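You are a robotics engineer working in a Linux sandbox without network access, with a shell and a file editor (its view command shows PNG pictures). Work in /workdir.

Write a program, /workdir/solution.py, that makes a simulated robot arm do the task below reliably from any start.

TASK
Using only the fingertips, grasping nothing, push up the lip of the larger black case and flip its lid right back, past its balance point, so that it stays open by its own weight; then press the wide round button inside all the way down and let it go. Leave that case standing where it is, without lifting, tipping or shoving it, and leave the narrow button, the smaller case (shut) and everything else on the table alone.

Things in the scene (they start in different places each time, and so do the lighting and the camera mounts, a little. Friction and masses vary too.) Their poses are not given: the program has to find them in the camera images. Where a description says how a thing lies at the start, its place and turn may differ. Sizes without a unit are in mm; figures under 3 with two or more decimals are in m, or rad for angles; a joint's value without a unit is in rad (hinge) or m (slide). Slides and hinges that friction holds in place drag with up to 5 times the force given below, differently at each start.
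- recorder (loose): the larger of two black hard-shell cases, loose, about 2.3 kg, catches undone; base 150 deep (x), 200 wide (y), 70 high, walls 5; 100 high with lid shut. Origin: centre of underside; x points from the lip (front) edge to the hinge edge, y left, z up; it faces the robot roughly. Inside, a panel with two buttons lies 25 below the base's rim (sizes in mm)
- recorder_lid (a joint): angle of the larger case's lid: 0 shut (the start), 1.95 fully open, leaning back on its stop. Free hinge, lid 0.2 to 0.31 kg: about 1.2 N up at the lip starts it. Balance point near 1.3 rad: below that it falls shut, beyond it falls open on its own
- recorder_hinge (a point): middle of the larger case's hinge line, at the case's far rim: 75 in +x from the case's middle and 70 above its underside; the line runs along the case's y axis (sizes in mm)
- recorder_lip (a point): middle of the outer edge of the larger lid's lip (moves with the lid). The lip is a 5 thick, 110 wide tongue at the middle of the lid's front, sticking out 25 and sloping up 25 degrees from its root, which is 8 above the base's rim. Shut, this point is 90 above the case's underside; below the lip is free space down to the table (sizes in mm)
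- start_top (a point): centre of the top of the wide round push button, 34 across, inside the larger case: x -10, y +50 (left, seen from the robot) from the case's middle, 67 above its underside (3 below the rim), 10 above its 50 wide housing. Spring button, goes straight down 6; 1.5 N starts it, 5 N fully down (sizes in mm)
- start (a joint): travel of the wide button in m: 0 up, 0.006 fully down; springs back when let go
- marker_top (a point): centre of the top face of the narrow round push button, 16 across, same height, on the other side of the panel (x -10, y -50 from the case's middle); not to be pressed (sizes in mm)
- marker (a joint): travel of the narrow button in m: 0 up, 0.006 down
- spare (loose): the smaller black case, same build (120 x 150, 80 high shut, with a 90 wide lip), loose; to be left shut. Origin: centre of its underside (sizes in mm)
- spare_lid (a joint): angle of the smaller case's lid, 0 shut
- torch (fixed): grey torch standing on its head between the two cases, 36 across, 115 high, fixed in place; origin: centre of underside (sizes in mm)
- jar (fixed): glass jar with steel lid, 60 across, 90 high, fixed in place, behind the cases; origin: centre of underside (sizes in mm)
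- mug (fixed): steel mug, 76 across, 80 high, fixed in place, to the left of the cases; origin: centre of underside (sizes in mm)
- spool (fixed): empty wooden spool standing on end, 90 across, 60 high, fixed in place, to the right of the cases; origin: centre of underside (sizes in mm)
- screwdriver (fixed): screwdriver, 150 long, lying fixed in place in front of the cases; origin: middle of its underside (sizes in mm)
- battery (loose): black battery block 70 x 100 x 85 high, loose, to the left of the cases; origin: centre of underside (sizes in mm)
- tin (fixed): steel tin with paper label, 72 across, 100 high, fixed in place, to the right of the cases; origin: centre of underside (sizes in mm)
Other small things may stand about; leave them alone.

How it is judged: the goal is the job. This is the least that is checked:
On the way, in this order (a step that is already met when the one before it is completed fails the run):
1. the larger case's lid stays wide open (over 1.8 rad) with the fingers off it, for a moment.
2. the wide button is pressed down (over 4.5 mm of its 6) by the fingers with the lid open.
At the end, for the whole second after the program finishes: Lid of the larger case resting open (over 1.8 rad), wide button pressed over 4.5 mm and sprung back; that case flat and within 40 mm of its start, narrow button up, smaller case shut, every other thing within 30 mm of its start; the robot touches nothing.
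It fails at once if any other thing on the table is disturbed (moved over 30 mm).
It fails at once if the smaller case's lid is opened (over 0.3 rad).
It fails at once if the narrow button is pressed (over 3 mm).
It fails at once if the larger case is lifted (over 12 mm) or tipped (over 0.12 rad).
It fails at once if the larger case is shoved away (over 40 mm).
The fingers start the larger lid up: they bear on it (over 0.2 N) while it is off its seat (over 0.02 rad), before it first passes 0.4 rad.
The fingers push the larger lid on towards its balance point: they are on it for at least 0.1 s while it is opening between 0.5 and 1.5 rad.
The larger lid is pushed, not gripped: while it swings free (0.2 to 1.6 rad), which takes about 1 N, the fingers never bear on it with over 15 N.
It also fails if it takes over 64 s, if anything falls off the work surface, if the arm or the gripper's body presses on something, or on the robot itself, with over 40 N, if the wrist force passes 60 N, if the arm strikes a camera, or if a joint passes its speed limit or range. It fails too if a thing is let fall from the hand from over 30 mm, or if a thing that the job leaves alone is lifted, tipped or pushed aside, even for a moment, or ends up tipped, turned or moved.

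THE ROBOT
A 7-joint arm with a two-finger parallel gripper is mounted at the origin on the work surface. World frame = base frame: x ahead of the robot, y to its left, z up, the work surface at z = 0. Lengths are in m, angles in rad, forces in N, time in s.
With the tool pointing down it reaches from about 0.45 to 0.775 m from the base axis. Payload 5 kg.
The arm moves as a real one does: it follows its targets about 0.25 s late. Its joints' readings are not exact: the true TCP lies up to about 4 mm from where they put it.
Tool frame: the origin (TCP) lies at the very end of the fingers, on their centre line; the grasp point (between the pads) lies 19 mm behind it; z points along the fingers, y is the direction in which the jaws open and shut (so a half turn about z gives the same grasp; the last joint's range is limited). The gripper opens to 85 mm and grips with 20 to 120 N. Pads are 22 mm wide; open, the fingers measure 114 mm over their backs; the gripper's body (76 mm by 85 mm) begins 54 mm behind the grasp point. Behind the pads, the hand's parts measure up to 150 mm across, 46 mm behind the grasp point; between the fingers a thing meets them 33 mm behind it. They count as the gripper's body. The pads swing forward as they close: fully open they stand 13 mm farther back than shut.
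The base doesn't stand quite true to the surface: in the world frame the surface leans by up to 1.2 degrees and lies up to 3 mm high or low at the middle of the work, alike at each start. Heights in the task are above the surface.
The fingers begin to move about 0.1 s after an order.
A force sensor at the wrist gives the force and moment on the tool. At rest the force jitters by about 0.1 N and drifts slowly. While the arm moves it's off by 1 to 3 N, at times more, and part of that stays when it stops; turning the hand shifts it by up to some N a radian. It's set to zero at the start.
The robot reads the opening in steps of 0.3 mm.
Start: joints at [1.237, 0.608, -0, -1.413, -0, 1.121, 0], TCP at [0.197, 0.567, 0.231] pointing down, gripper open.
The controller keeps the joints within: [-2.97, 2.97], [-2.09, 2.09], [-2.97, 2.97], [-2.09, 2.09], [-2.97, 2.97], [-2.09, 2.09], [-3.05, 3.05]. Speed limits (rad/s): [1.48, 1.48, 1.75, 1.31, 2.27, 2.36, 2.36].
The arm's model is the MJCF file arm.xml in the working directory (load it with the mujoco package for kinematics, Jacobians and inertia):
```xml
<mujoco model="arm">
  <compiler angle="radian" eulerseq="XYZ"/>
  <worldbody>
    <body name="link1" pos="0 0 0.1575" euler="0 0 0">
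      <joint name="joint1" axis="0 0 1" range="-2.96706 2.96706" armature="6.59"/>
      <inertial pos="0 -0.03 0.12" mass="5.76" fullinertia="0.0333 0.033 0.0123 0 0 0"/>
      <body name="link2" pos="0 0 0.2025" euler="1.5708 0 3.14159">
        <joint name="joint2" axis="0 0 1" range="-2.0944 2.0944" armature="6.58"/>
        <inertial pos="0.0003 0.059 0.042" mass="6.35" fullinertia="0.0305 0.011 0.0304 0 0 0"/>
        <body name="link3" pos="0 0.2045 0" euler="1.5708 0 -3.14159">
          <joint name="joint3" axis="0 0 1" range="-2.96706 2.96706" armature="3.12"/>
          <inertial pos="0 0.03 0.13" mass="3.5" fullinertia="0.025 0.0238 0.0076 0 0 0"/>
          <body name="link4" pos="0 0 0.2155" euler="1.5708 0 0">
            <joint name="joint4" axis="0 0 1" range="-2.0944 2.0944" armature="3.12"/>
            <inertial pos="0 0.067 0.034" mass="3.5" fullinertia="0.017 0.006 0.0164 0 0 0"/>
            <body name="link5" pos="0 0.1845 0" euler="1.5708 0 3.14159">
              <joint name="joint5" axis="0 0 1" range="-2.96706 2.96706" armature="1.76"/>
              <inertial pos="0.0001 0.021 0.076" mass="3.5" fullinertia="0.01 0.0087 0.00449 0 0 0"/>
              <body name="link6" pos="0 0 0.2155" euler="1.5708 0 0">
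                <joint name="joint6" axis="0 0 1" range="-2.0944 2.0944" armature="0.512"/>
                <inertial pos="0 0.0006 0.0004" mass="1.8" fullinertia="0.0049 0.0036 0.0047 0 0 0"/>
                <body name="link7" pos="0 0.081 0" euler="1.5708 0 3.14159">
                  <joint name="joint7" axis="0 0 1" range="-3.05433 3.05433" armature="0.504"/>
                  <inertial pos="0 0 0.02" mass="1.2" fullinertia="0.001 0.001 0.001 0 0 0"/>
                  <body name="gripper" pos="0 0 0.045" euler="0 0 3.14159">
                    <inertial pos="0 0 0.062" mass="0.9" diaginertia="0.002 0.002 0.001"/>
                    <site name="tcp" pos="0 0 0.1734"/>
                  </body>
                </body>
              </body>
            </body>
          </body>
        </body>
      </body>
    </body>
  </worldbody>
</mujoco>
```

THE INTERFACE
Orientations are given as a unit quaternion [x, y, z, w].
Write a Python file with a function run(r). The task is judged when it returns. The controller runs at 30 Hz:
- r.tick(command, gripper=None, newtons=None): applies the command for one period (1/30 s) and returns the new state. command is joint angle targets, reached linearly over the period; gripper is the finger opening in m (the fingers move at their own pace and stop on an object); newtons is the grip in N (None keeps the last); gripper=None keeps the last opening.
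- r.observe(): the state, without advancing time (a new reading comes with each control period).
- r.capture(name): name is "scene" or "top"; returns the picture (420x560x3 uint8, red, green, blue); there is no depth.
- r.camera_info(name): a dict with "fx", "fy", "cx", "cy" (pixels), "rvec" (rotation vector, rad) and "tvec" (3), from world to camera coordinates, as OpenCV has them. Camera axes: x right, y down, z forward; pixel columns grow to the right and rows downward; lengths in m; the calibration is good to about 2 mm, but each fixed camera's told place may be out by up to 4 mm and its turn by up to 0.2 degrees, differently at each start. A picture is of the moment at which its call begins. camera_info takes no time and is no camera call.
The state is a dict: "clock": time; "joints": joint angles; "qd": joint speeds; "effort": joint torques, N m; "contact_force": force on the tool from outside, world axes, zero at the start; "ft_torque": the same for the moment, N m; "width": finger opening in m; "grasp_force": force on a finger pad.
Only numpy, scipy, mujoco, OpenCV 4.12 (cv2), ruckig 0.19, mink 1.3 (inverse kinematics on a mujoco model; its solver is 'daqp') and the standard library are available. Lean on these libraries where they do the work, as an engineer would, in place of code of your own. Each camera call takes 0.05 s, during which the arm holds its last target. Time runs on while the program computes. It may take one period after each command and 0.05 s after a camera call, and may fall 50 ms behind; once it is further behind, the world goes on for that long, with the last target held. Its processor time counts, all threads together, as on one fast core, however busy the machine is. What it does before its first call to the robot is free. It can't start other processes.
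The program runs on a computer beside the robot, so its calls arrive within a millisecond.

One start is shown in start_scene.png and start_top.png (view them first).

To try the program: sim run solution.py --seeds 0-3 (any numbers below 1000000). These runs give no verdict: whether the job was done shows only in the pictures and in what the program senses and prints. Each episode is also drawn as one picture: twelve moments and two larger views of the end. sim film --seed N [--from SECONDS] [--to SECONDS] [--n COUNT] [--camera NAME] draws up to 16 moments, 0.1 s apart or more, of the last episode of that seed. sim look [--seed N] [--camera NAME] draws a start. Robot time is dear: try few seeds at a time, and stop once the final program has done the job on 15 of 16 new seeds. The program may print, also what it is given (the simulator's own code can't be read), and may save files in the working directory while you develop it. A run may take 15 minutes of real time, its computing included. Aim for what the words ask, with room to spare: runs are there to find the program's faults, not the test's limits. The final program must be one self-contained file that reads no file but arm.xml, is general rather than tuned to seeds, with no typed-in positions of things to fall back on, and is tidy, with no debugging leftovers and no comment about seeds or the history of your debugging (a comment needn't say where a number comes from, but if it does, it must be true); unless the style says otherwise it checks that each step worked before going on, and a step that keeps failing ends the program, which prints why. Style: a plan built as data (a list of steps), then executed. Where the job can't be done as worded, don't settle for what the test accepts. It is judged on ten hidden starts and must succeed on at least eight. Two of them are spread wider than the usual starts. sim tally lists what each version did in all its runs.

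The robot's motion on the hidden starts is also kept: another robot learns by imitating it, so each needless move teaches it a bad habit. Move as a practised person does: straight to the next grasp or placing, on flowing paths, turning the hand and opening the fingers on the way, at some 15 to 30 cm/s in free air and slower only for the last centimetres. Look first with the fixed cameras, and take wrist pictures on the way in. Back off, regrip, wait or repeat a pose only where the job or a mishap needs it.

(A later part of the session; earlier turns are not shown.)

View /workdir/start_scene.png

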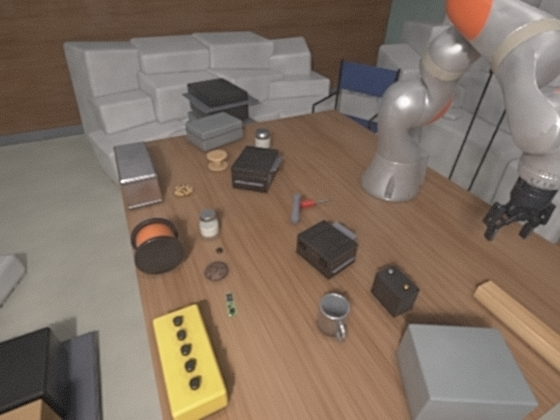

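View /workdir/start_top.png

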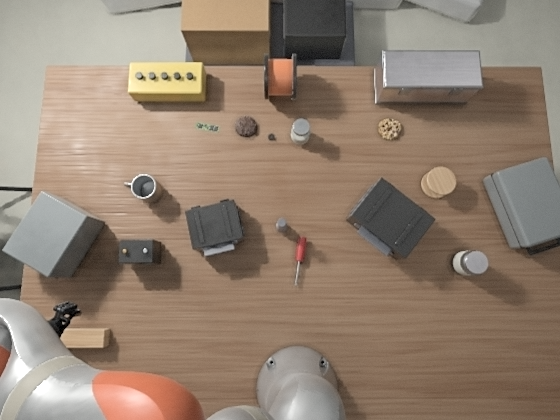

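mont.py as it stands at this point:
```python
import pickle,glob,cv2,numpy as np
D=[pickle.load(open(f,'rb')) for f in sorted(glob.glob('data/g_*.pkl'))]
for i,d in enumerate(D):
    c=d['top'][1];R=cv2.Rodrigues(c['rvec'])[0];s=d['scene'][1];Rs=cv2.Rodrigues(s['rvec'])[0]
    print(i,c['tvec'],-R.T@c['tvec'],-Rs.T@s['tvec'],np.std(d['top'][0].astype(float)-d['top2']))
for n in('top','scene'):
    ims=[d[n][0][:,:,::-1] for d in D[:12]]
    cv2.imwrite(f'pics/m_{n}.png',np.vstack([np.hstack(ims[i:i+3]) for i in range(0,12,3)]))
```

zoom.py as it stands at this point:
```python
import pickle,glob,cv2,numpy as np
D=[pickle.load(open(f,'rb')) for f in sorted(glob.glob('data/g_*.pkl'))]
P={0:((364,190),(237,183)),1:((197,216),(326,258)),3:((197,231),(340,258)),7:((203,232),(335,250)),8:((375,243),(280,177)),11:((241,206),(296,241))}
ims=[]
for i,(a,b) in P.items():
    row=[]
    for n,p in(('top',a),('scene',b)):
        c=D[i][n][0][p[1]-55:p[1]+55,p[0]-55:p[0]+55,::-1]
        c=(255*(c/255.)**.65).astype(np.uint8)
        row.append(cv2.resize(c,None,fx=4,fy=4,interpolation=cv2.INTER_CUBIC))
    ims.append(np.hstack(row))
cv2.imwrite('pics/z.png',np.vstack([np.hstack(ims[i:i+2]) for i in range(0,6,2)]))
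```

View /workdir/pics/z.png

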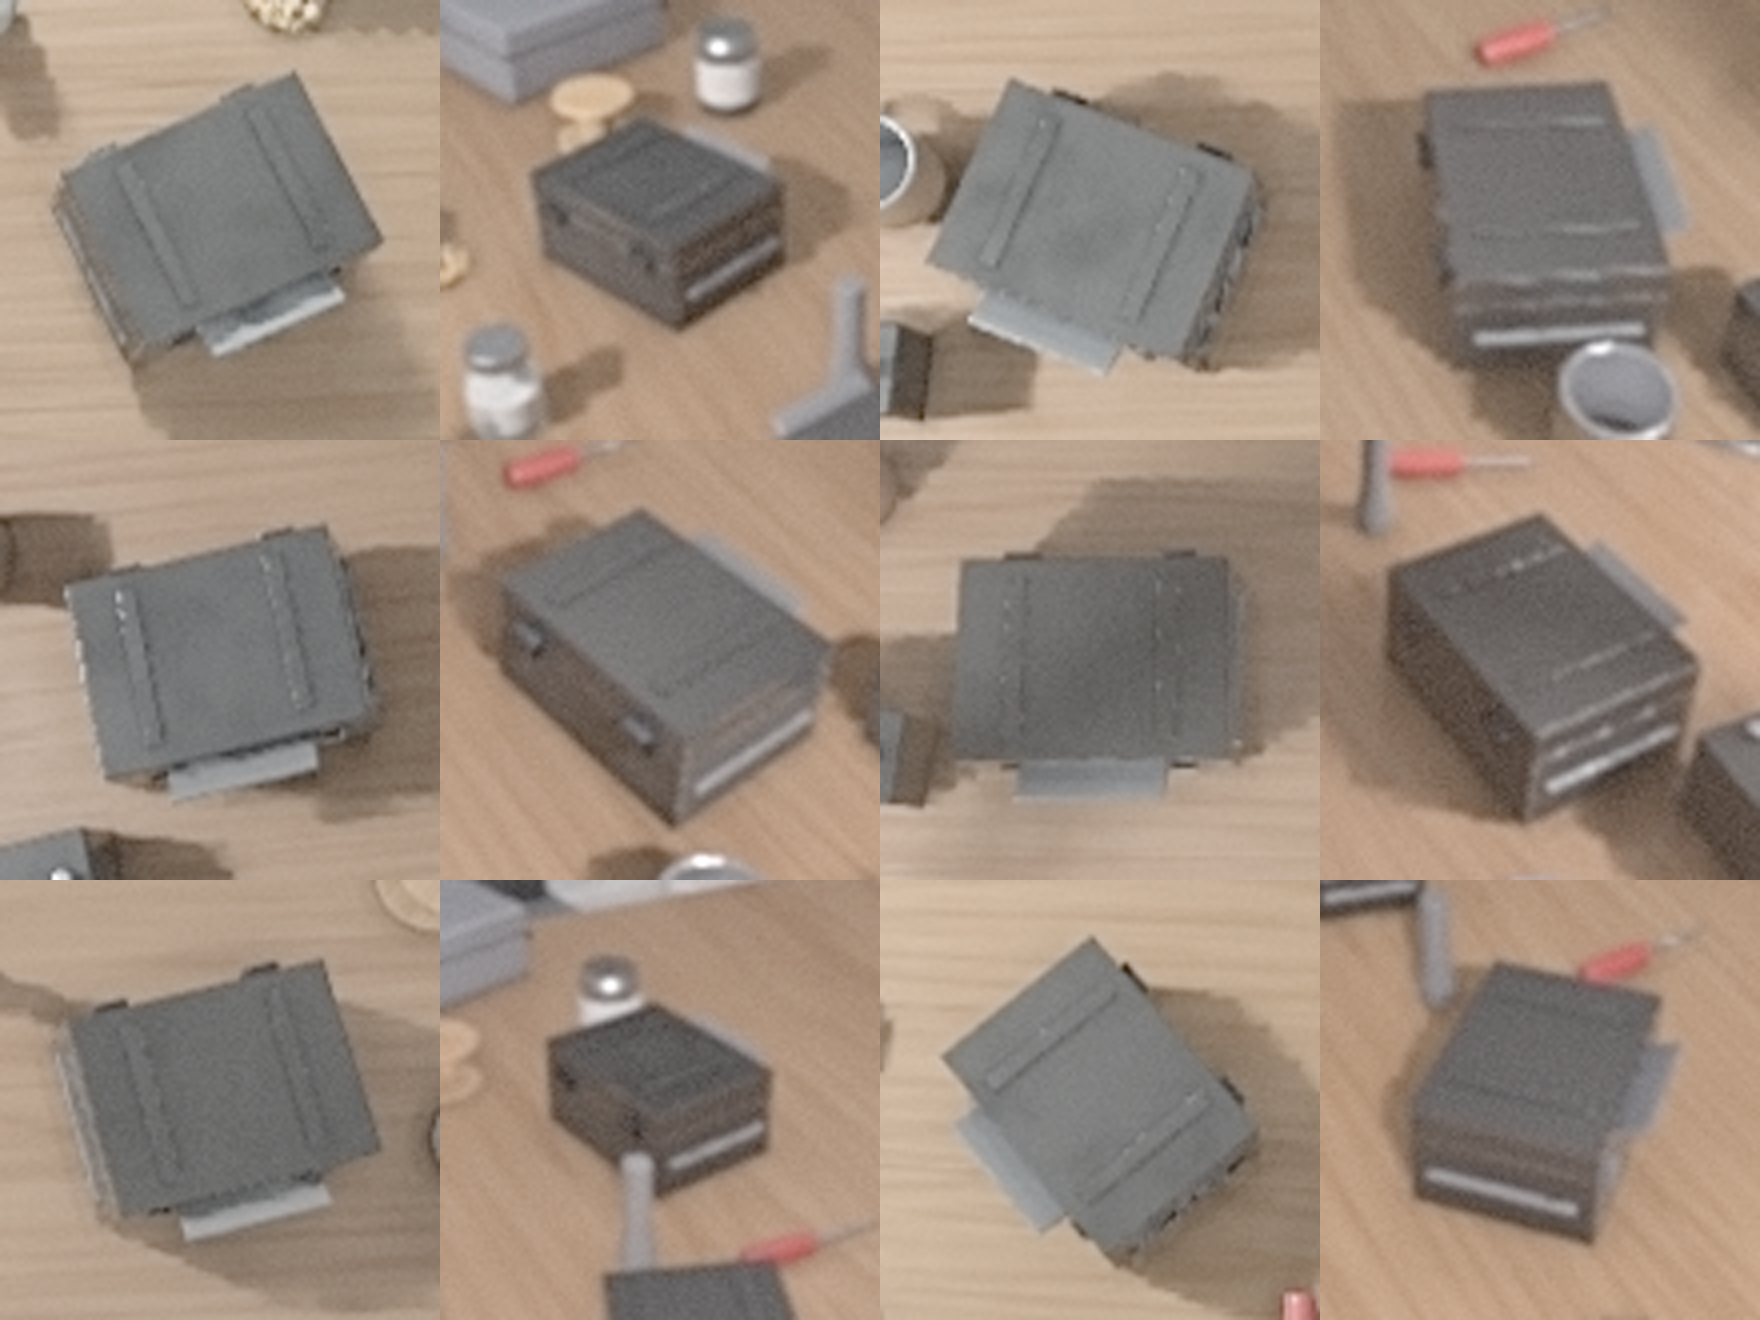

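```bash
cd /workdir; cat > vis.py <<'E'
import cv2, numpy as np
from scipy.ndimage import map_coordinates
from scipy.optimize import least_squares
from scipy.spatial.transform import Rotation
cv2.setNumThreads(1)
HALF_DEPTH, HALF_WIDTH, HEIGHT = 0.075, 0.100, 0.100
LIP_HALF_WIDTH=0.055
LIP_EDGE=np.array([-0.100,0,0.090]); LIP_ROOT=np.array([-0.075,0,0.078])

def to_world(pose, pts):
    return Rotation.from_euler('z',pose[3]).apply(pts)+pose[:3]

class View:
    def __init__(s,img,info):
        s.info=info
        s.R=Rotation.from_rotvec(info['rvec']).as_matrix(); s.t=np.asarray(info['tvec'],float)
        s.eye=-s.R.T@s.t
        s.rgb=img.astype(np.float32)
        b=cv2.GaussianBlur(s.rgb,(0,0),0.7)
        s.warm=(b[...,0]-b[...,2])/(b.sum(2)+15)
        s.grey=b.mean(2)
    def project(s,p):
        c=p@s.R.T+s.t; i=s.info
        return np.stack([i['fx']*c[...,0]/c[...,2]+i['cx'],i['fy']*c[...,1]/c[...,2]+i['cy']],-1)
    def sample(s,im,uv):
        return map_coordinates(im,[uv[...,1],uv[...,0]],order=1,mode='nearest')

def coarse(top):
    cell=0.005
    xs=np.arange(0.15,1.0,cell); ys=np.arange(-0.7,0.7,cell)
    g=np.stack(np.meshgrid(xs,ys,[HEIGHT],indexing='ij'),-1)[:,:,0]
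    uv=top.project(g)
    warm=top.sample(top.warm,uv); grey=top.sample(top.grey,uv)
    w0,g0=np.median(warm),np.median(grey)
    neutral=np.clip((0.7*w0-warm)/(0.4*w0),0,1)
    dark=neutral*np.clip((1.0*g0-grey)/(0.2*g0),0,1)
    k=np.arange(-30,31)*cell
    X,Y=np.meshgrid(k,k,indexing='ij')
    res=[]
    for yaw in np.radians(np.arange(-88,89,4)):
        x=np.cos(yaw)*X+np.sin(yaw)*Y; y=-np.sin(yaw)*X+np.cos(yaw)*Y
        out=np.maximum(abs(x)-HALF_DEPTH,abs(y)-HALF_WIDTH)
        lid=out<0
        lip=(x<-HALF_DEPTH-0.005)&(x>LIP_EDGE[0])&(abs(y)<LIP_HALF_WIDTH)
        ring=(out>0.004)&(out<0.025)&~((x<0)&(abs(y)<LIP_HALF_WIDTH+0.005))
        sc=cv2.filter2D(dark,-1,(lid/lid.sum()).astype(np.float32))+cv2.filter2D(neutral,-1,(0.2*lip/lip.sum()-0.5*ring/ring.sum()).astype(np.float32))
        i,j=np.unravel_index(sc.argmax(),sc.shape)
        res.append((sc[i,j],xs[i],ys[j],yaw))
    best=max(res)
    second=max([r for r in res if np.hypot(r[1]-best[1],r[2]-best[2])>0.1 or abs(r[3]-best[3])>0.6],default=(0,))
    return np.array([best[1],best[2],0,best[3]]),best[0],second[0]

def outline(view,pose):
    """upper edges that have the table behind them: points, tangent."""
    eye=Rotation.from_euler('z',-pose[3]).apply(view.eye-pose[:3])
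    a,b,h=HALF_DEPTH,HALF_WIDTH,HEIGHT; l=LIP_HALF_WIDTH
    e=LIP_EDGE+[0,0,0.001]
    segs=[]
    if eye[0]<a: segs+=[([a,-b,h],[a,-0.075,h]),([a,-0.04,h],[a,0.04,h]),([a,0.075,h],[a,b,h])]
    if eye[0]>-a: segs+=[([-a,b,h],[-a,l+.015,h]),([-a,-l-.015,h],[-a,-b,h])]
    if eye[1]<b: segs+=[([a,b,h],[-a,b,h])]
    if eye[1]>-b: segs+=[([-a,-b,h],[a,-b,h])]
    segs+=[(e+[0,l,0],e-[0,l,0])]
    P=[];T=[]
    for p,q in segs:
        p,q=np.array(p),np.array(q); L=np.linalg.norm(q-p); t=(q-p)/L
        for u in np.arange(0.006,L-0.005,0.005): P.append(p+u*t);T.append(t)
    return np.array(P),np.array(T)

def edges(view,pose,reach):
    P,T=outline(view,pose)
    uv=view.project(to_world(pose,P)); t=view.project(to_world(pose,P+1e-3*T))-uv
    t/=np.linalg.norm(t,axis=1)[:,None]; n=np.stack([-t[:,1],t[:,0]],1)
    s=np.arange(-reach-1,reach+1.01,0.25)
    q=uv[:,None]+s[None,:,None]*n[:,None]
    prof=sum(view.sample(view.warm,q+d*t[:,None]) for d in(-1,0,1))/3
    step=prof[:,8:]-prof[:,:-8]
    k=step.argmax(1); ok=(step.max(1)>0.03)&(k>0)&(k<step.shape[1]-1)
    return P[ok],(uv+s[4:-4][k][:,None]*n)[ok],n[ok],ok.mean()

def refine(views,pose,fixz=False):
    for reach in(4,2.5,2):
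        E=[edges(v,pose,reach) for v in views]
        def f(p):
            return np.concatenate([((v.project(to_world(p,P))-uv)*n).sum(1) for v,(P,uv,n,_) in zip(views,E)]+[[p[2]*(1000 if fixz else 10)]])
        r=least_squares(f,pose,loss='soft_l1',f_scale=0.5,x_scale=[.01,.01,.01,.1]); pose=r.x
    return pose,E,r
if __name__=='__main__':
    import pickle,glob,time
    np.set_printoptions(precision=4,suppress=True,linewidth=200)
    D=[pickle.load(open(f,'rb')) for f in sorted(glob.glob('data/g_*.pkl'))]
    ims=[]
    for i,d in enumerate(D):
        t0=time.process_time()
        top,sc=View(*d['top']),View(*d['scene'])
        p,s,s2=coarse(top); t1=time.process_time()
        p1,E,r=refine([top],p,True)
        p2,E,r=refine([top,sc],p1)
        lip=to_world(p2,LIP_EDGE)
        print(i,'%.2f %.2f'%(s,s2),p,p1,p2,'r_lip %.3f rel %.2f'%(np.hypot(*lip[:2]),p2[3]-np.arctan2(lip[1],lip[0])),'rms %.2f'%np.std(r.fun),[round(e[3],2) for e in E],'%.2f %.2f'%(t1-t0,time.process_time()-t1))
        row=[]
        for v,e in zip((top,sc),E):
            c=v.project(p2[:3]+[0,0,.07]).astype(int)-55
            im=cv2.resize((255*(v.rgb[c[1]:c[1]+110,c[0]:c[0]+110,::-1]/255)**.65).astype(np.uint8),None,fx=4,fy=4,interpolation=cv2.INTER_CUBIC)
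            box=np.array([[x,y,z] for x in(-.075,.075) for y in(-.1,.1) for z in(0,.1)]+[[-.1,.055,.09],[-.1,-.055,.09]])
            for u in v.project(to_world(p2,box)): cv2.circle(im,tuple(((u-c+.5)*4).astype(int)),2,(0,255,255),-1)
            for u in e[1]: cv2.circle(im,tuple(((u-c+.5)*4).astype(int)),1,(0,0,255),-1)
            row.append(im)
        ims.append(np.hstack(row))
    cv2.imwrite('pics/z.png',np.vstack([np.hstack(ims[i:i+2]) for i in range(0,8,2)]))
E
python vis.py
```

View /workdir/pics/z.png

```text
0 1.14 0.98 [ 0.595  -0.21    0.      0.3491] [ 0.5903 -0.2097 -0.0002  0.3735] [ 0.5918 -0.2118 -0.0083  0.3788] r_lip 0.557 rel 0.84 rms 0.42 [np.float64(0.94), np.float64(0.71)] 0.52 0.08
1 1.16 0.96 [ 0.525   0.28    0.     -0.4189] [ 0.5248  0.2849  0.0005 -0.3656] [ 0.5249  0.2847  0.0013 -0.3696] r_lip 0.538 rel -1.01 rms 0.69 [np.float64(0.91), np.float64(0.62)] 0.51 0.11
2 1.14 0.96 [ 0.475  -0.23    0.     -0.2094] [ 0.4718 -0.2308 -0.0002 -0.2434] [ 0.4724 -0.234  -0.0122 -0.2431] r_lip 0.430 rel 0.27 rms 0.81 [np.float64(1.0), np.float64(0.91)] 0.51 0.07
3 1.16 0.96 [0.51   0.285  0.     0.1396] [ 0.5053  0.2922 -0.0001  0.1195] [ 0.5049  0.2937 -0.0008  0.1004] r_lip 0.495 rel -0.51 rms 0.78 [np.float64(0.88), np.float64(0.82)] 0.41 0.06
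4 1.15 0.99 [ 0.625   0.1     0.     -0.2094] [ 0.6262  0.0999 -0.0006 -0.1641] [ 0.6278  0.1024 -0.0126 -0.1668] r_lip 0.542 rel -0.39 rms 0.67 [np.float64(0.97), np.float64(0.75)] 0.41 0.06
5 1.14 0.97 [ 0.565  -0.22    0.     -0.0698] [ 0.5617 -0.2235 -0.0002 -0.0795] [ 0.563  -0.2257 -0.0091 -0.079 ] r_lip 0.512 rel 0.36 rms 0.45 [np.float64(0.99), np.float64(0.82)] 0.38 0.06
6 1.16 0.99 [ 0.605  -0.2     0.     -0.1396] [ 0.6029 -0.1996 -0.0004 -0.1144] [ 0.6055 -0.2029 -0.0138 -0.1129] r_lip 0.541 rel 0.25 rms 0.66 [np.float64(1.0), np.float64(0.88)] 0.39 0.06
7 1.17 0.99 [0.475 0.26  0.    0.   ] [ 0.4717  0.2613  0.     -0.0005] [ 0.4722  0.2649 -0.0087  0.006 ] r_lip 0.457 rel -0.61 rms 0.68 [np.float64(0.93), np.float64(0.86)] 0.40 0.05
8 1.16 0.98 [ 0.44   -0.235   0.      0.2094] [ 0.4373 -0.2374 -0.0002  0.1841] [ 0.4368 -0.2363  0.0034  0.1839] r_lip 0.424 rel 0.83 rms 0.45 [np.float64(0.91), np.float64(0.38)] 0.36 0.06
9 1.16 0.94 [0.49   0.27   0.     0.4189] [ 0.4866  0.2751 -0.0002  0.4148] [0.486  0.2755 0.0004 0.4092] r_lip 0.459 rel -0.13 rms 0.50 [np.float64(1.0), np.float64(0.82)] 0.44 0.08
10 1.16 0.96 [ 0.565   0.16    0.     -0.2094] [ 0.5636  0.1587 -0.0001 -0.1963] [ 0.5663  0.1616 -0.0148 -0.1931] r_lip 0.502 rel -0.56 rms 0.30 [np.float64(0.97), np.float64(0.64)] 0.39 0.07
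11 1.15 0.99 [ 0.54    0.17    0.     -0.7679] [ 0.5393  0.1702  0.0002 -0.7989] [ 0.5444  0.17   -0.0107 -0.8224] r_lip 0.535 rel -1.29 rms 0.72 [np.float64(0.91), np.float64(0.97)] 0.39 0.07
```

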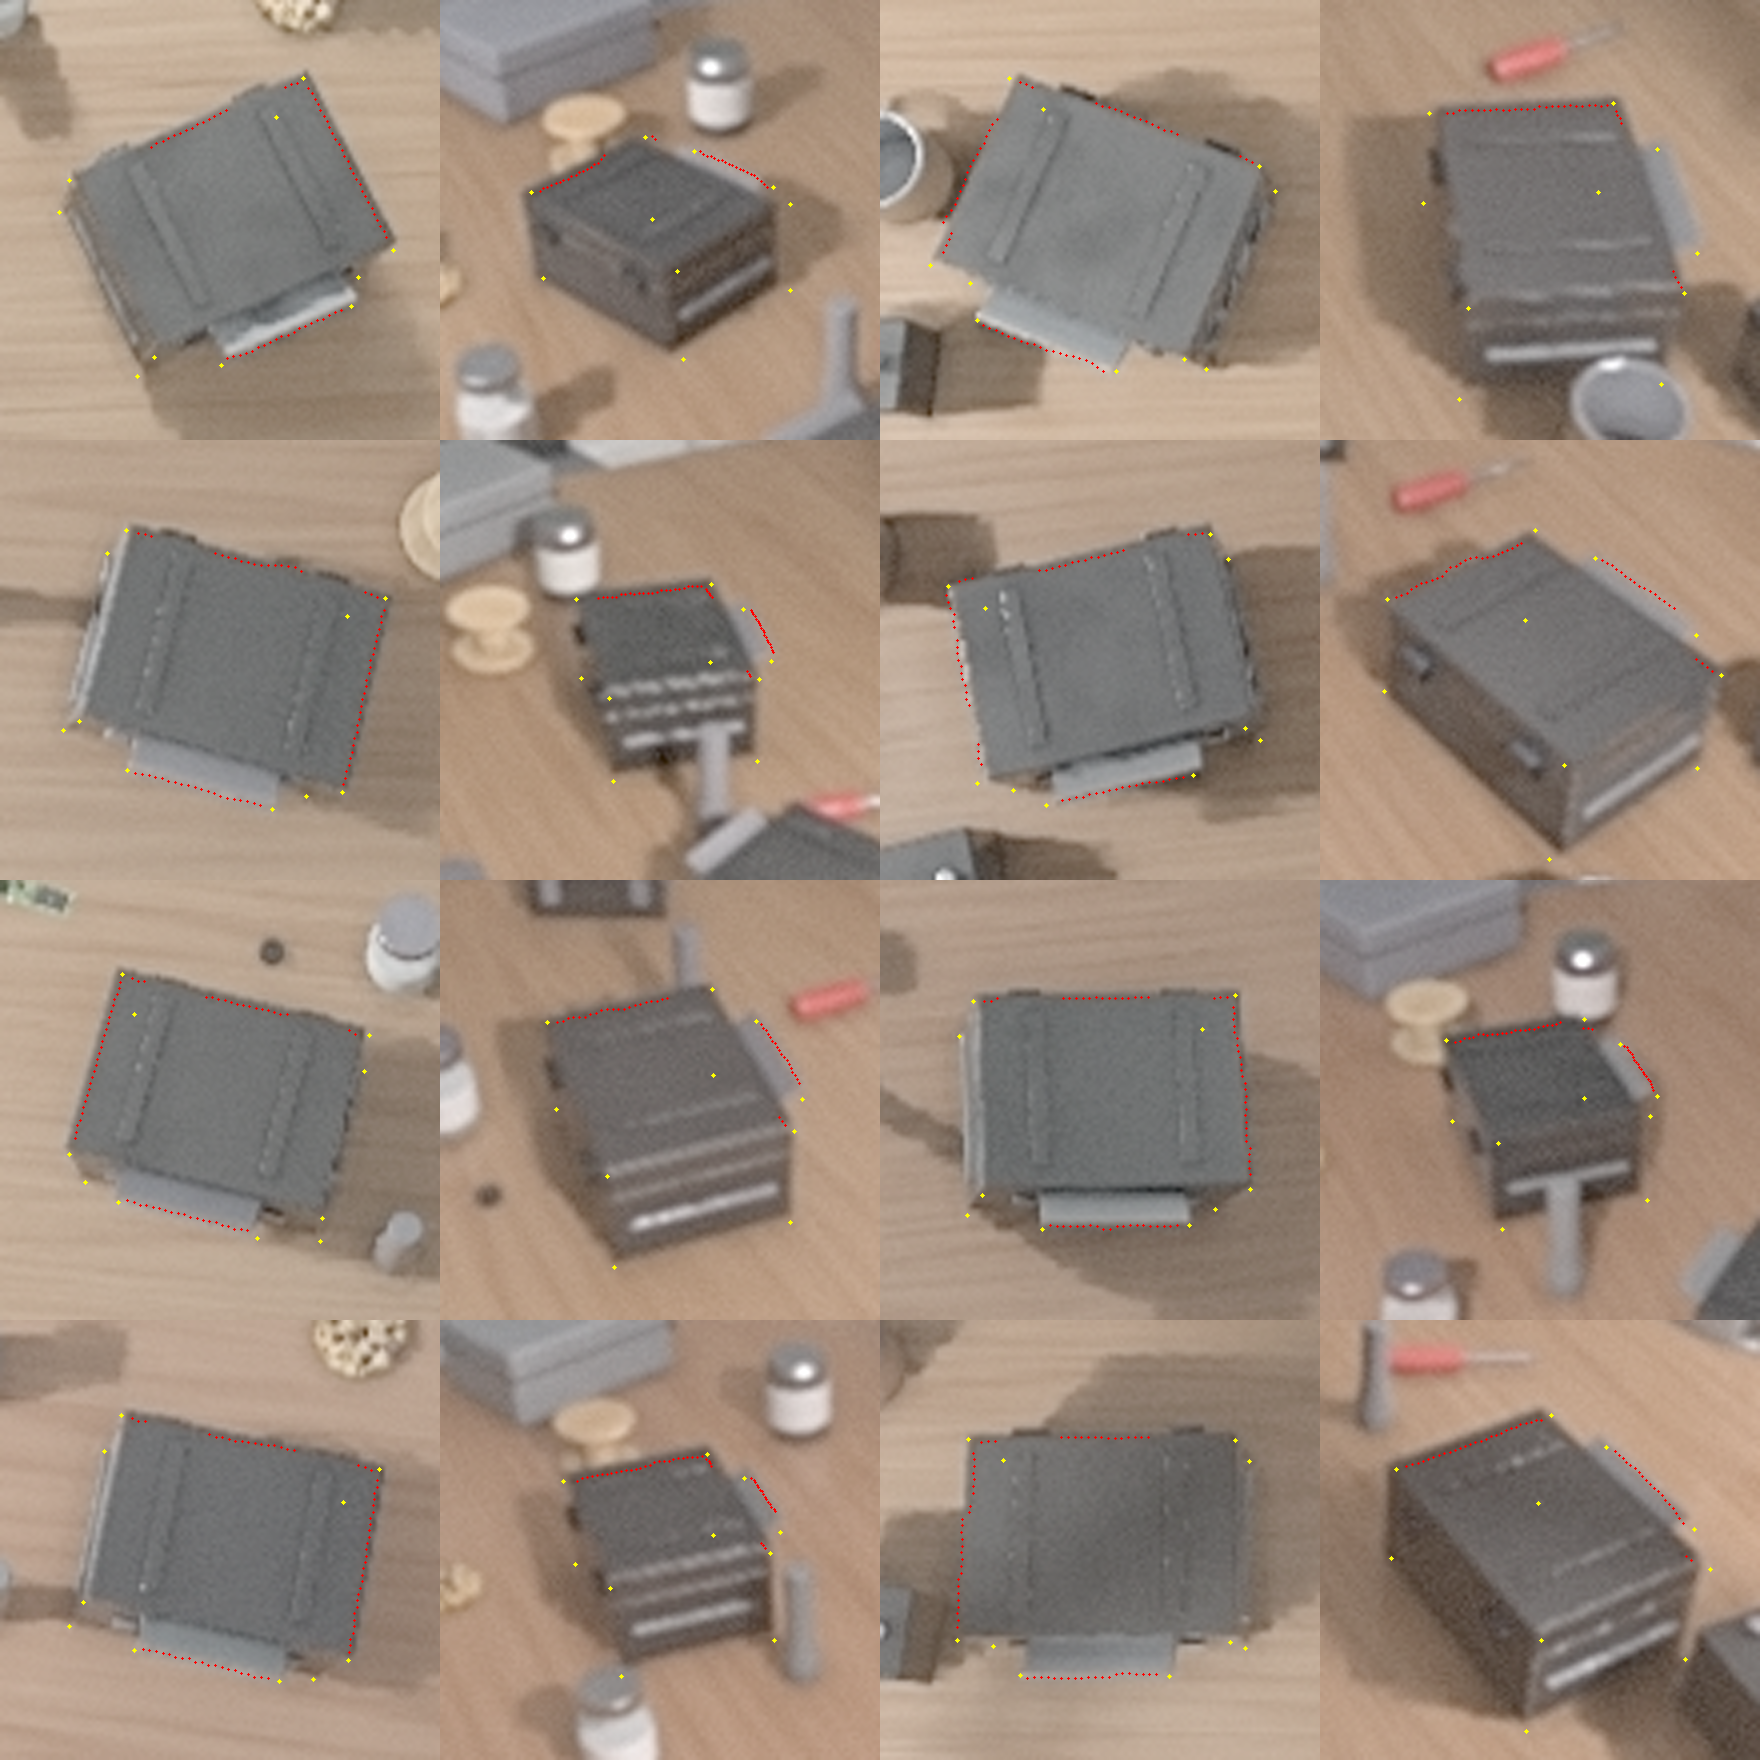

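```bash
cd /workdir; cat > vis2.py <<'E'
from vis import *
def outline(view,pose):
    eye=Rotation.from_euler('z',-pose[3]).apply(view.eye-pose[:3])
    lo=np.array([-HALF_DEPTH,-HALF_WIDTH,0]); hi=np.array([HALF_DEPTH,HALF_WIDTH,HEIGHT])
    segs=[]
    for k in range(3):
        i,j=(k+1)%3,(k+2)%3
        for si in(0,1):
            for sj in(0,1):
                p=lo.copy(); p[i]=(lo,hi)[si][i]; p[j]=(lo,hi)[sj][j]; q=p.copy(); q[k]=hi[k]
                vi=(eye[i]>hi[i]) if si else (eye[i]<lo[i]); vj=(eye[j]>hi[j]) if sj else (eye[j]<lo[j])
                if vi!=vj: segs.append((p,q,'b'))
    l=np.array([0,LIP_HALF_WIDTH,0]); e=LIP_EDGE+[0,0,0.001]
    segs.append((e+l,e-l,'l'))
    P=[];T=[];K=[]
    for p,q,kind in segs:
        L=np.linalg.norm(q-p); t=(q-p)/L
        for u in np.arange(0.006,L-0.005,0.004):
            x=p+u*t
            if kind=='b' and x[0]==lo[0] and abs(x[1])<0.075 and t[1]: continue
            if kind=='b' and x[0]==hi[0] and 0.04<abs(x[1])<0.08 and x[2]==hi[2]: continue
            P.append(x);T.append(t)
    return np.array(P),np.array(T)
def edges(view,pose,shift,reach):
    P,T=outline(view,pose)
    uv=view.project(to_world(pose,P)); t=view.project(to_world(pose,P+1e-3*T))-uv
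    t/=np.linalg.norm(t,axis=1)[:,None]; n=np.stack([-t[:,1],t[:,0]],1)
    n*=np.sign(((uv-view.project(pose[:3]+[0,0,.05]))*n).sum(1))[:,None]
    uv=uv+shift
    s=np.arange(-reach-1,reach+1.01,0.25)
    q=uv[:,None]+s[None,:,None]*n[:,None]
    pr=lambda im:sum(view.sample(im,q+d*t[:,None]) for d in(-1,0,1))/3
    rgb=np.stack([pr(view.rgb[...,c]) for c in range(3)],-1)
    d=rgb[:,8:]-rgb[:,:-8]
    warm=d[...,0]-d[...,2]
    step=np.sqrt(np.clip(warm,0,None)*np.linalg.norm(d,axis=2))
    k=step.argmax(1); ok=(step.max(1)>10)&(k>0)&(k<step.shape[1]-1)
    return P[ok],(uv+s[4:-4][k][:,None]*n)[ok],n[ok],ok.mean()
def refine(views,pose,zs=0.004):
    x=np.r_[pose,np.zeros(2*len(views))]
    for reach in(5,3,2):
        E=[edges(v,x[:4],x[4+2*i:6+2*i],reach) for i,v in enumerate(views)]
        def f(x):
            e=np.concatenate([((v.project(to_world(x[:4],P))+x[4+2*i:6+2*i]-uv)*n).sum(1) for i,(v,(P,uv,n,_)) in enumerate(zip(views,E))])
            return np.r_[e,0.1*x[2]/zs,0.1*x[4:]/1.0]
        r=least_squares(f,x,loss='cauchy',f_scale=0.5,x_scale='jac'); x=r.x
    return x,E,r
if __name__=='__main__':
    import pickle,glob,time
    np.set_printoptions(precision=4,suppress=True,linewidth=200)
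    D=[pickle.load(open(f,'rb')) for f in sorted(glob.glob('data/g_*.pkl'))]
    ims=[]
    for i,d in enumerate(D):
        top,sc=View(*d['top']),View(*d['scene'])
        p,s,s2=coarse(top); t1=time.process_time()
        x,E,r=refine([top,sc],p)
        p2=x[:4]
        ps=[]
        for k,v in enumerate((top,sc)):
            u=v.project(p2[:3]+[0,0,.08])+x[4+2*k:6+2*k]
            dd=v.R.T@[(u[0]-v.info['cx'])/v.info['fx'],(u[1]-v.info['cy'])/v.info['fy'],1]; ps.append((v.eye,dd/np.linalg.norm(dd)))
        A=[np.eye(3)-np.outer(d_,d_) for _,d_ in ps]; c=np.linalg.solve(sum(A),sum(a@e for a,(e,_) in zip(A,ps)))
        nn=np.cross(ps[0][1],ps[1][1]); nn/=np.linalg.norm(nn)
        print(i,x,'tri',c-[0,0,.08],'miss %.1f'%(1e3*nn@(ps[0][0]-ps[1][0])),'med %.2f'%np.median(abs(r.fun)),['%.2f'%e[3] for e in E],'%.2f'%(time.process_time()-t1))
        row=[]
        for k,(v,e) in enumerate(zip((top,sc),E)):
            c=v.project(p2[:3]+[0,0,.07]).astype(int)-55
            im=cv2.resize((255*(v.rgb[c[1]:c[1]+110,c[0]:c[0]+110,::-1]/255)**.65).astype(np.uint8),None,fx=4,fy=4,interpolation=cv2.INTER_CUBIC)
            box=np.array([[x,y,z] for x in(-.075,.075) for y in(-.1,.1) for z in(0,.1)]+[[-.1,.055,.09],[-.1,-.055,.09]])
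            for u in v.project(to_world(p2,box))+x[4+2*k:6+2*k]: cv2.circle(im,tuple(((u-c+.5)*4).astype(int)),2,(0,255,255),-1)
            for u in e[1]: cv2.circle(im,tuple(((u-c+.5)*4).astype(int)),1,(0,0,255),-1)
            row.append(im)
        ims.append(np.hstack(row))
    cv2.imwrite('pics/z.png',np.vstack([np.hstack(ims[i:i+2]) for i in range(0,8,2)]))
E
python vis2.py
```

View /workdir/pics/z.png

```text
0 [  0.6033  -0.2541  -0.007    0.3864 -12.4034   2.4898   3.7525   4.2262] tri [ 0.5996 -0.2168 -0.0077] miss 5.3 med 0.24 ['0.97', '1.00'] 0.21
1 [ 0.5039  0.2882 -0.0069 -0.3949  1.3399 -7.9943 -4.825  -2.5574] tri [0.5232 0.2831 0.0085] miss -5.7 med 0.26 ['0.93', '0.60'] 0.22
2 [ 0.4698 -0.2489  0.0132 -0.2534 -6.0235 -0.8488  0.7968  5.0941] tri [ 0.4737 -0.2343 -0.0024] miss -0.3 med 0.25 ['0.80', '0.88'] 0.19
3 [ 0.517   0.2822 -0.0055  0.1525 -2.7009  2.4704  6.334  -0.5435] tri [0.5062 0.2921 0.001 ] miss -7.7 med 0.25 ['0.96', '1.00'] 0.20
4 [ 0.6231  0.1045  0.0036 -0.1564  0.5018 -1.4307 -1.9867  2.2611] tri [ 0.63    0.1038 -0.004 ] miss 0.5 med 0.25 ['0.97', '0.79'] 0.25
5 [ 0.5625 -0.2324 -0.0071 -0.083  -1.3752 -1.1125 -1.0911 -0.368 ] tri [ 0.5669 -0.2287 -0.0028] miss 3.2 med 0.26 ['0.90', '0.90'] 0.18
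6 [ 0.6261 -0.2312 -0.0021 -0.1181 -9.0966  5.4781  8.376   2.1174] tri [ 0.6043 -0.2037 -0.0023] miss -4.0 med 0.26 ['0.89', '0.85'] 0.24
7 [ 0.4737  0.2675 -0.013   0.0128  0.5045 -1.2749 -1.8361 -3.4309] tri [ 0.4773  0.2628 -0.001 ] miss 2.7 med 0.26 ['0.80', '0.86'] 0.31
8 [  0.3939  -0.2497  -0.0217   0.2025  -2.269  -16.3532  -7.3609  -0.1504] tri [ 0.4384 -0.241  -0.0045] miss -8.7 med 0.24 ['0.85', '0.97'] 0.31
9 [ 0.51    0.2521  0.0044  0.4336 -6.9821  6.0203  8.655   3.1997] tri [ 0.4921  0.2726 -0.0004] miss 0.4 med 0.26 ['0.96', '0.99'] 0.22
10 [ 0.5661  0.1592  0.0047 -0.2108 -1.1919  0.1001  0.8732  2.8678] tri [ 0.5664  0.1642 -0.0032] miss -1.9 med 0.27 ['0.87', '0.71'] 0.30
11 [ 0.5399  0.17   -0.0047 -0.8076 -1.0816 -1.7806 -1.9275 -0.025 ] tri [ 0.5462  0.1722 -0.0009] miss 3.9 med 0.23 ['0.96', '0.90'] 0.23
```

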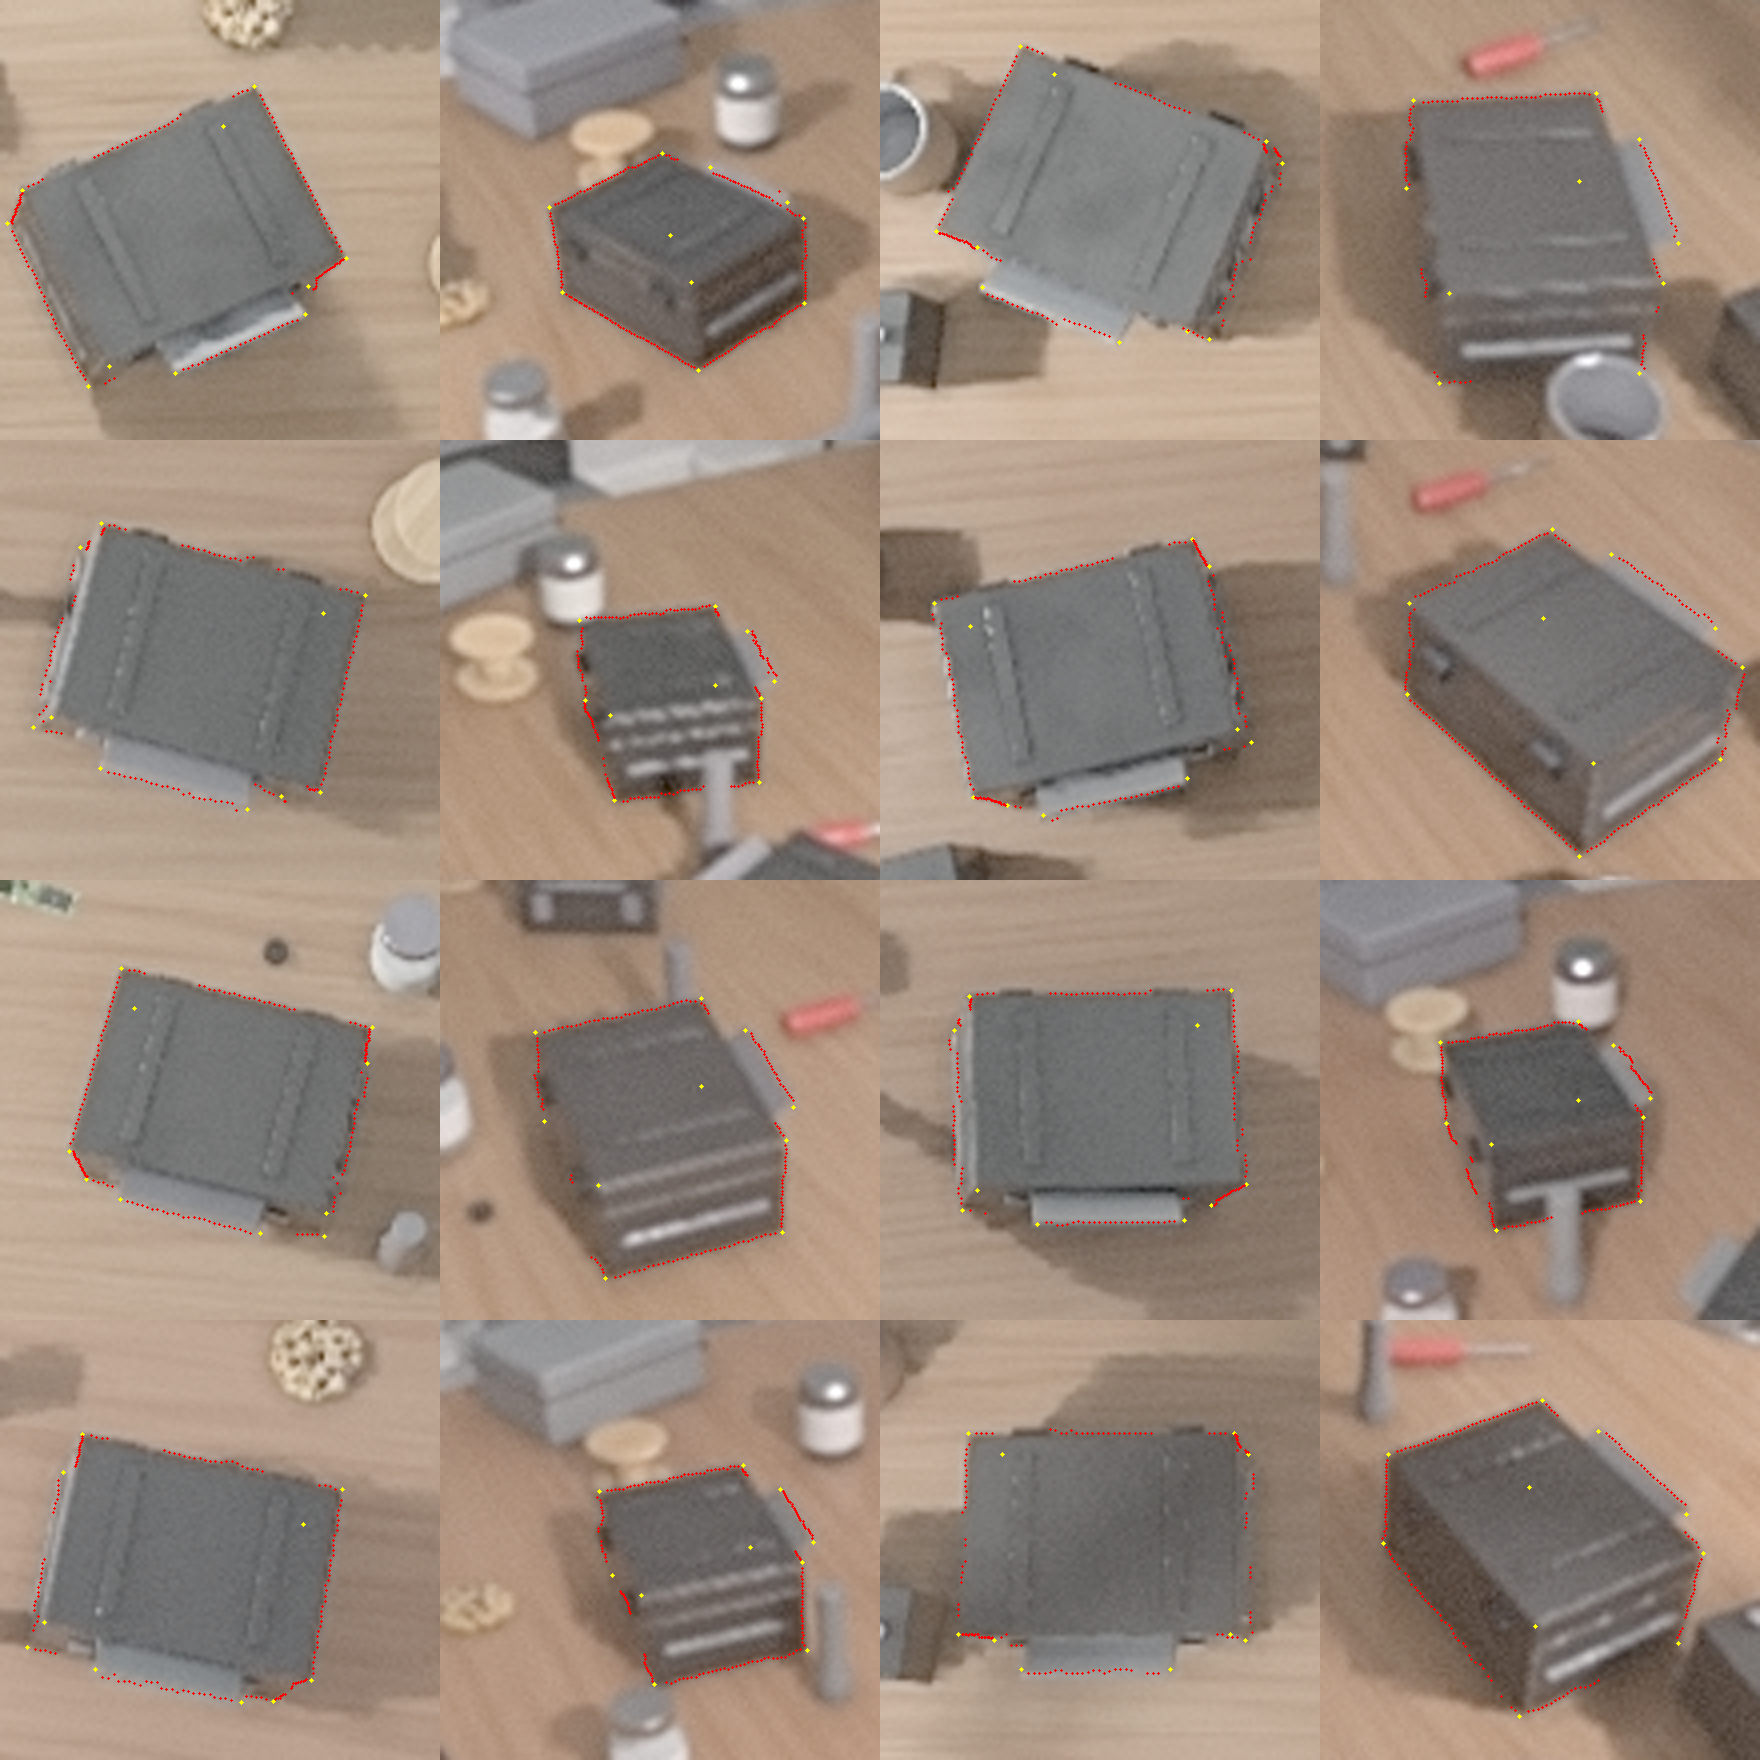

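```bash
cd /workdir; cat > geo.py <<'E'
import numpy as np
from scipy.spatial.transform import Rotation as Ro
def box(x,y0,y1,s0,s1,st=2.):
    return np.array([[a,b,-s] for a in np.linspace(-x,x,3) for b in np.arange(y0,y1+.01,(y1-y0)/max(1,round((y1-y0)/st))) for s in np.arange(s0,s1+.01,(s1-s0)/max(1,round((s1-s0)/st)))])
pad=box(11,-7.5,7.5,0,37.5,1.5)
def bar(x,a,b,r):
    o=[]
    for t in np.linspace(0,1,14):
        c=np.array(a)*(1-t)+np.array(b)*t
        for an in np.linspace(0,6.28,10):
            for xx in(-x,0,x):
                for sg in(1,-1): o.append([xx,sg*(c[0]+r*np.cos(an)),-(c[1]+r*np.sin(an))])
    return np.array(o)
link=bar(19.5,(7.7,44.5),(13,101),6)
fol=np.vstack([bar(13.5,(7.7,44.5),(26,51),6),bar(11,(26,51),(55,88),7)])
body=np.array([[38*np.sign(np.cos(a))*abs(np.cos(a))**.6,42.5*np.sign(np.sin(a))*abs(np.sin(a))**.6,-s] for a in np.linspace(0,6.28,40) for s in np.arange(73,170,6)])
def R(phi,sig):
    n=np.array([np.cos(phi),0,np.sin(phi)]);d=np.array([np.cos(sig)*np.sin(phi),np.sin(sig),-np.cos(sig)*np.cos(phi)])
    return np.stack([n,np.cross(d,n),d],1)
def sd(p,c,h):
    q=abs(p-c)-h; return np.linalg.norm(np.maximum(q,0),axis=1)+np.minimum(q.max(1),0)
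H=np.array([75,0,70.])
def dist(p,th):
    l=Ro.from_euler('y',-th).apply(p-H)
    lp=Ro.from_euler('y',-np.radians(25)).apply(l-[-162.5,0,13.8])
    return sd(p,[0,0,35],[75,100,35]),sd(l,[-75,0,15],[75,100,15]),sd(lp,0,[13.8,55,2.5])
def place(P,phi,sig):
    r=R(phi,sig); u=np.array([np.sin(phi),0,-np.cos(phi)])
    t=P-11*r[:,0]-7.5*abs(np.sin(sig))*u
    return [x@r.T+t for x in(pad,link,fol,body)]
if __name__=='__main__':
  for ph,sg in[(60,0),(50,0),(40,0),(30,0),(50,20),(40,20),(30,20),(55,35),(45,35),(35,35),(50,50),(40,50),(30,50),(40,58)]:
    phi,sig=np.radians([ph,sg]); y0=-30*min(1,sg/20)
    z=87.7-14/np.tan(phi)-11/np.sin(phi)
    parts=place(np.array([-87,y0,z]),phi,sig)
    out='%d %d z%.0f tuck pad/link/fol/body '%(ph,sg,z)+' '.join('%4.1f'%min(d.min() for d in dist(p,0)) for p in parts)
    for e in(0,7):
        out+=' | e%d'%e
        for al in(6,25):
            a=np.radians(al);P=H+[-162*np.cos(a)+e,y0,162*np.sin(a)]
            parts=place(P,phi*(1-al/90),sig*(1-(al/90)**2))
            th=a+.3
            while dist(parts[0],th)[2].min()>0 and th>-.1: th-=.003
            s=-pad[dist(parts[0],th)[2].argmin(),2]
            out+='  s%2.0f '%s+' '.join('%4.1f'%min(d.min() for d in dist(p,th)) for p in parts[1:])
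    allp=np.vstack(place(np.array([-87,y0,z]),phi,sig)[1:])
    print(out,'low %.0f'%allp[:,2].min())
E
python geo.py
```

```text
60 0 z67 tuck pad/link/fol/body 10.7 16.3 18.1 50.2 | e0  s15 21.9 21.7 56.0  s15 23.0 22.7 57.1 | e7  s24 14.3 14.0 48.3  s 0 16.5 16.1 50.4 low 60
50 0 z62 tuck pad/link/fol/body 10.7 11.4 13.9 44.4 | e0  s18 19.4 19.2 53.5  s16 21.6 21.4 55.7 | e7  s26 12.0 11.4 45.7  s22 15.1 14.8 49.1 low 63
40 0 z54 tuck pad/link/fol/body 10.7  4.5  9.1 36.2 | e0  s20 17.1 16.5 51.0  s18 19.8 19.6 53.9 | e7  s28  8.8  7.7 42.1  s24 13.3 12.8 47.1 low 64
30 0 z41 tuck pad/link/fol/body 12.0  2.3  8.3 23.4 | e0  s24 12.6 11.9 46.3  s20 17.9 17.5 51.8 | e7  s33  5.4  2.7 36.9  s27 10.6 10.1 44.3 low 60
50 20 z62 tuck pad/link/fol/body 10.7  8.8 11.8 41.5 | e0  s15 16.8 16.5 53.0  s12 19.3 19.0 55.1 | e7  s27  9.4  8.7 46.0  s20 12.8 12.4 49.5 low 61
40 20 z54 tuck pad/link/fol/body 10.7  2.5  8.3 34.3 | e0  s20 14.1 13.5 47.5  s14 17.5 17.2 53.6 | e7  s27  6.1  4.9 39.7  s21 11.0 10.5 48.0 low 62
30 20 z41 tuck pad/link/fol/body 12.0  2.3  8.3 23.1 | e0  s22 10.1  9.2 40.5  s20 15.6 15.1 51.0 | e7  s33  3.6  0.1 32.1  s24  8.4  7.8 44.6 low 57
55 35 z64 tuck pad/link/fol/body 10.7  7.9 11.2 37.4 | e0  s20 14.1 13.7 40.4  s10 16.1 15.8 46.4 | e7  s21  7.5  6.8 33.3  s24 10.0  9.4 40.6 low 54
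45 35 z58 tuck pad/link/fol/body 10.7  4.1  8.9 29.5 | e0  s18 11.8 11.2 35.4  s10 14.8 14.4 43.3 | e7  s24  6.2  4.8 28.1  s26  8.5  7.9 37.2 low 58
35 35 z49 tuck pad/link/fol/body 10.8  2.3  8.3 20.2 | e0  s24  8.7  7.9 29.4  s15 13.0 12.5 39.4 | e7  s30  4.2  1.6 21.8  s24  6.7  5.9 33.3 low 55
50 50 z62 tuck pad/link/fol/body 10.7  7.9 11.2 20.6 | e0  s10 11.7 11.2 22.7  s 8 12.9 12.5 30.0 | e7  s22  8.6  7.9 16.4  s18  9.2  8.6 24.5 low 46
40 50 z54 tuck pad/link/fol/body 10.7  3.1  8.5 14.4 | e0  s21 10.4  9.7 18.1  s18 11.7 11.3 26.8 | e7  s32  5.6  4.3 11.7  s20  8.4  7.5 21.4 low 47
30 50 z41 tuck pad/link/fol/body 12.0  3.0  8.3  7.7 | e0  s28  9.1  8.2 12.6  s12 10.8 10.2 23.3 | e7  s34  3.7  1.4  6.3  s33  7.6  6.7 17.5 low 40
40 58 z54 tuck pad/link/fol/body 11.2  3.9  8.7  9.8 | e0  s24 11.3 10.7 11.9  s24 12.0 11.6 19.6 | e7  s32  5.8  4.6  7.1  s21  9.1  8.4 14.9 low 39
```

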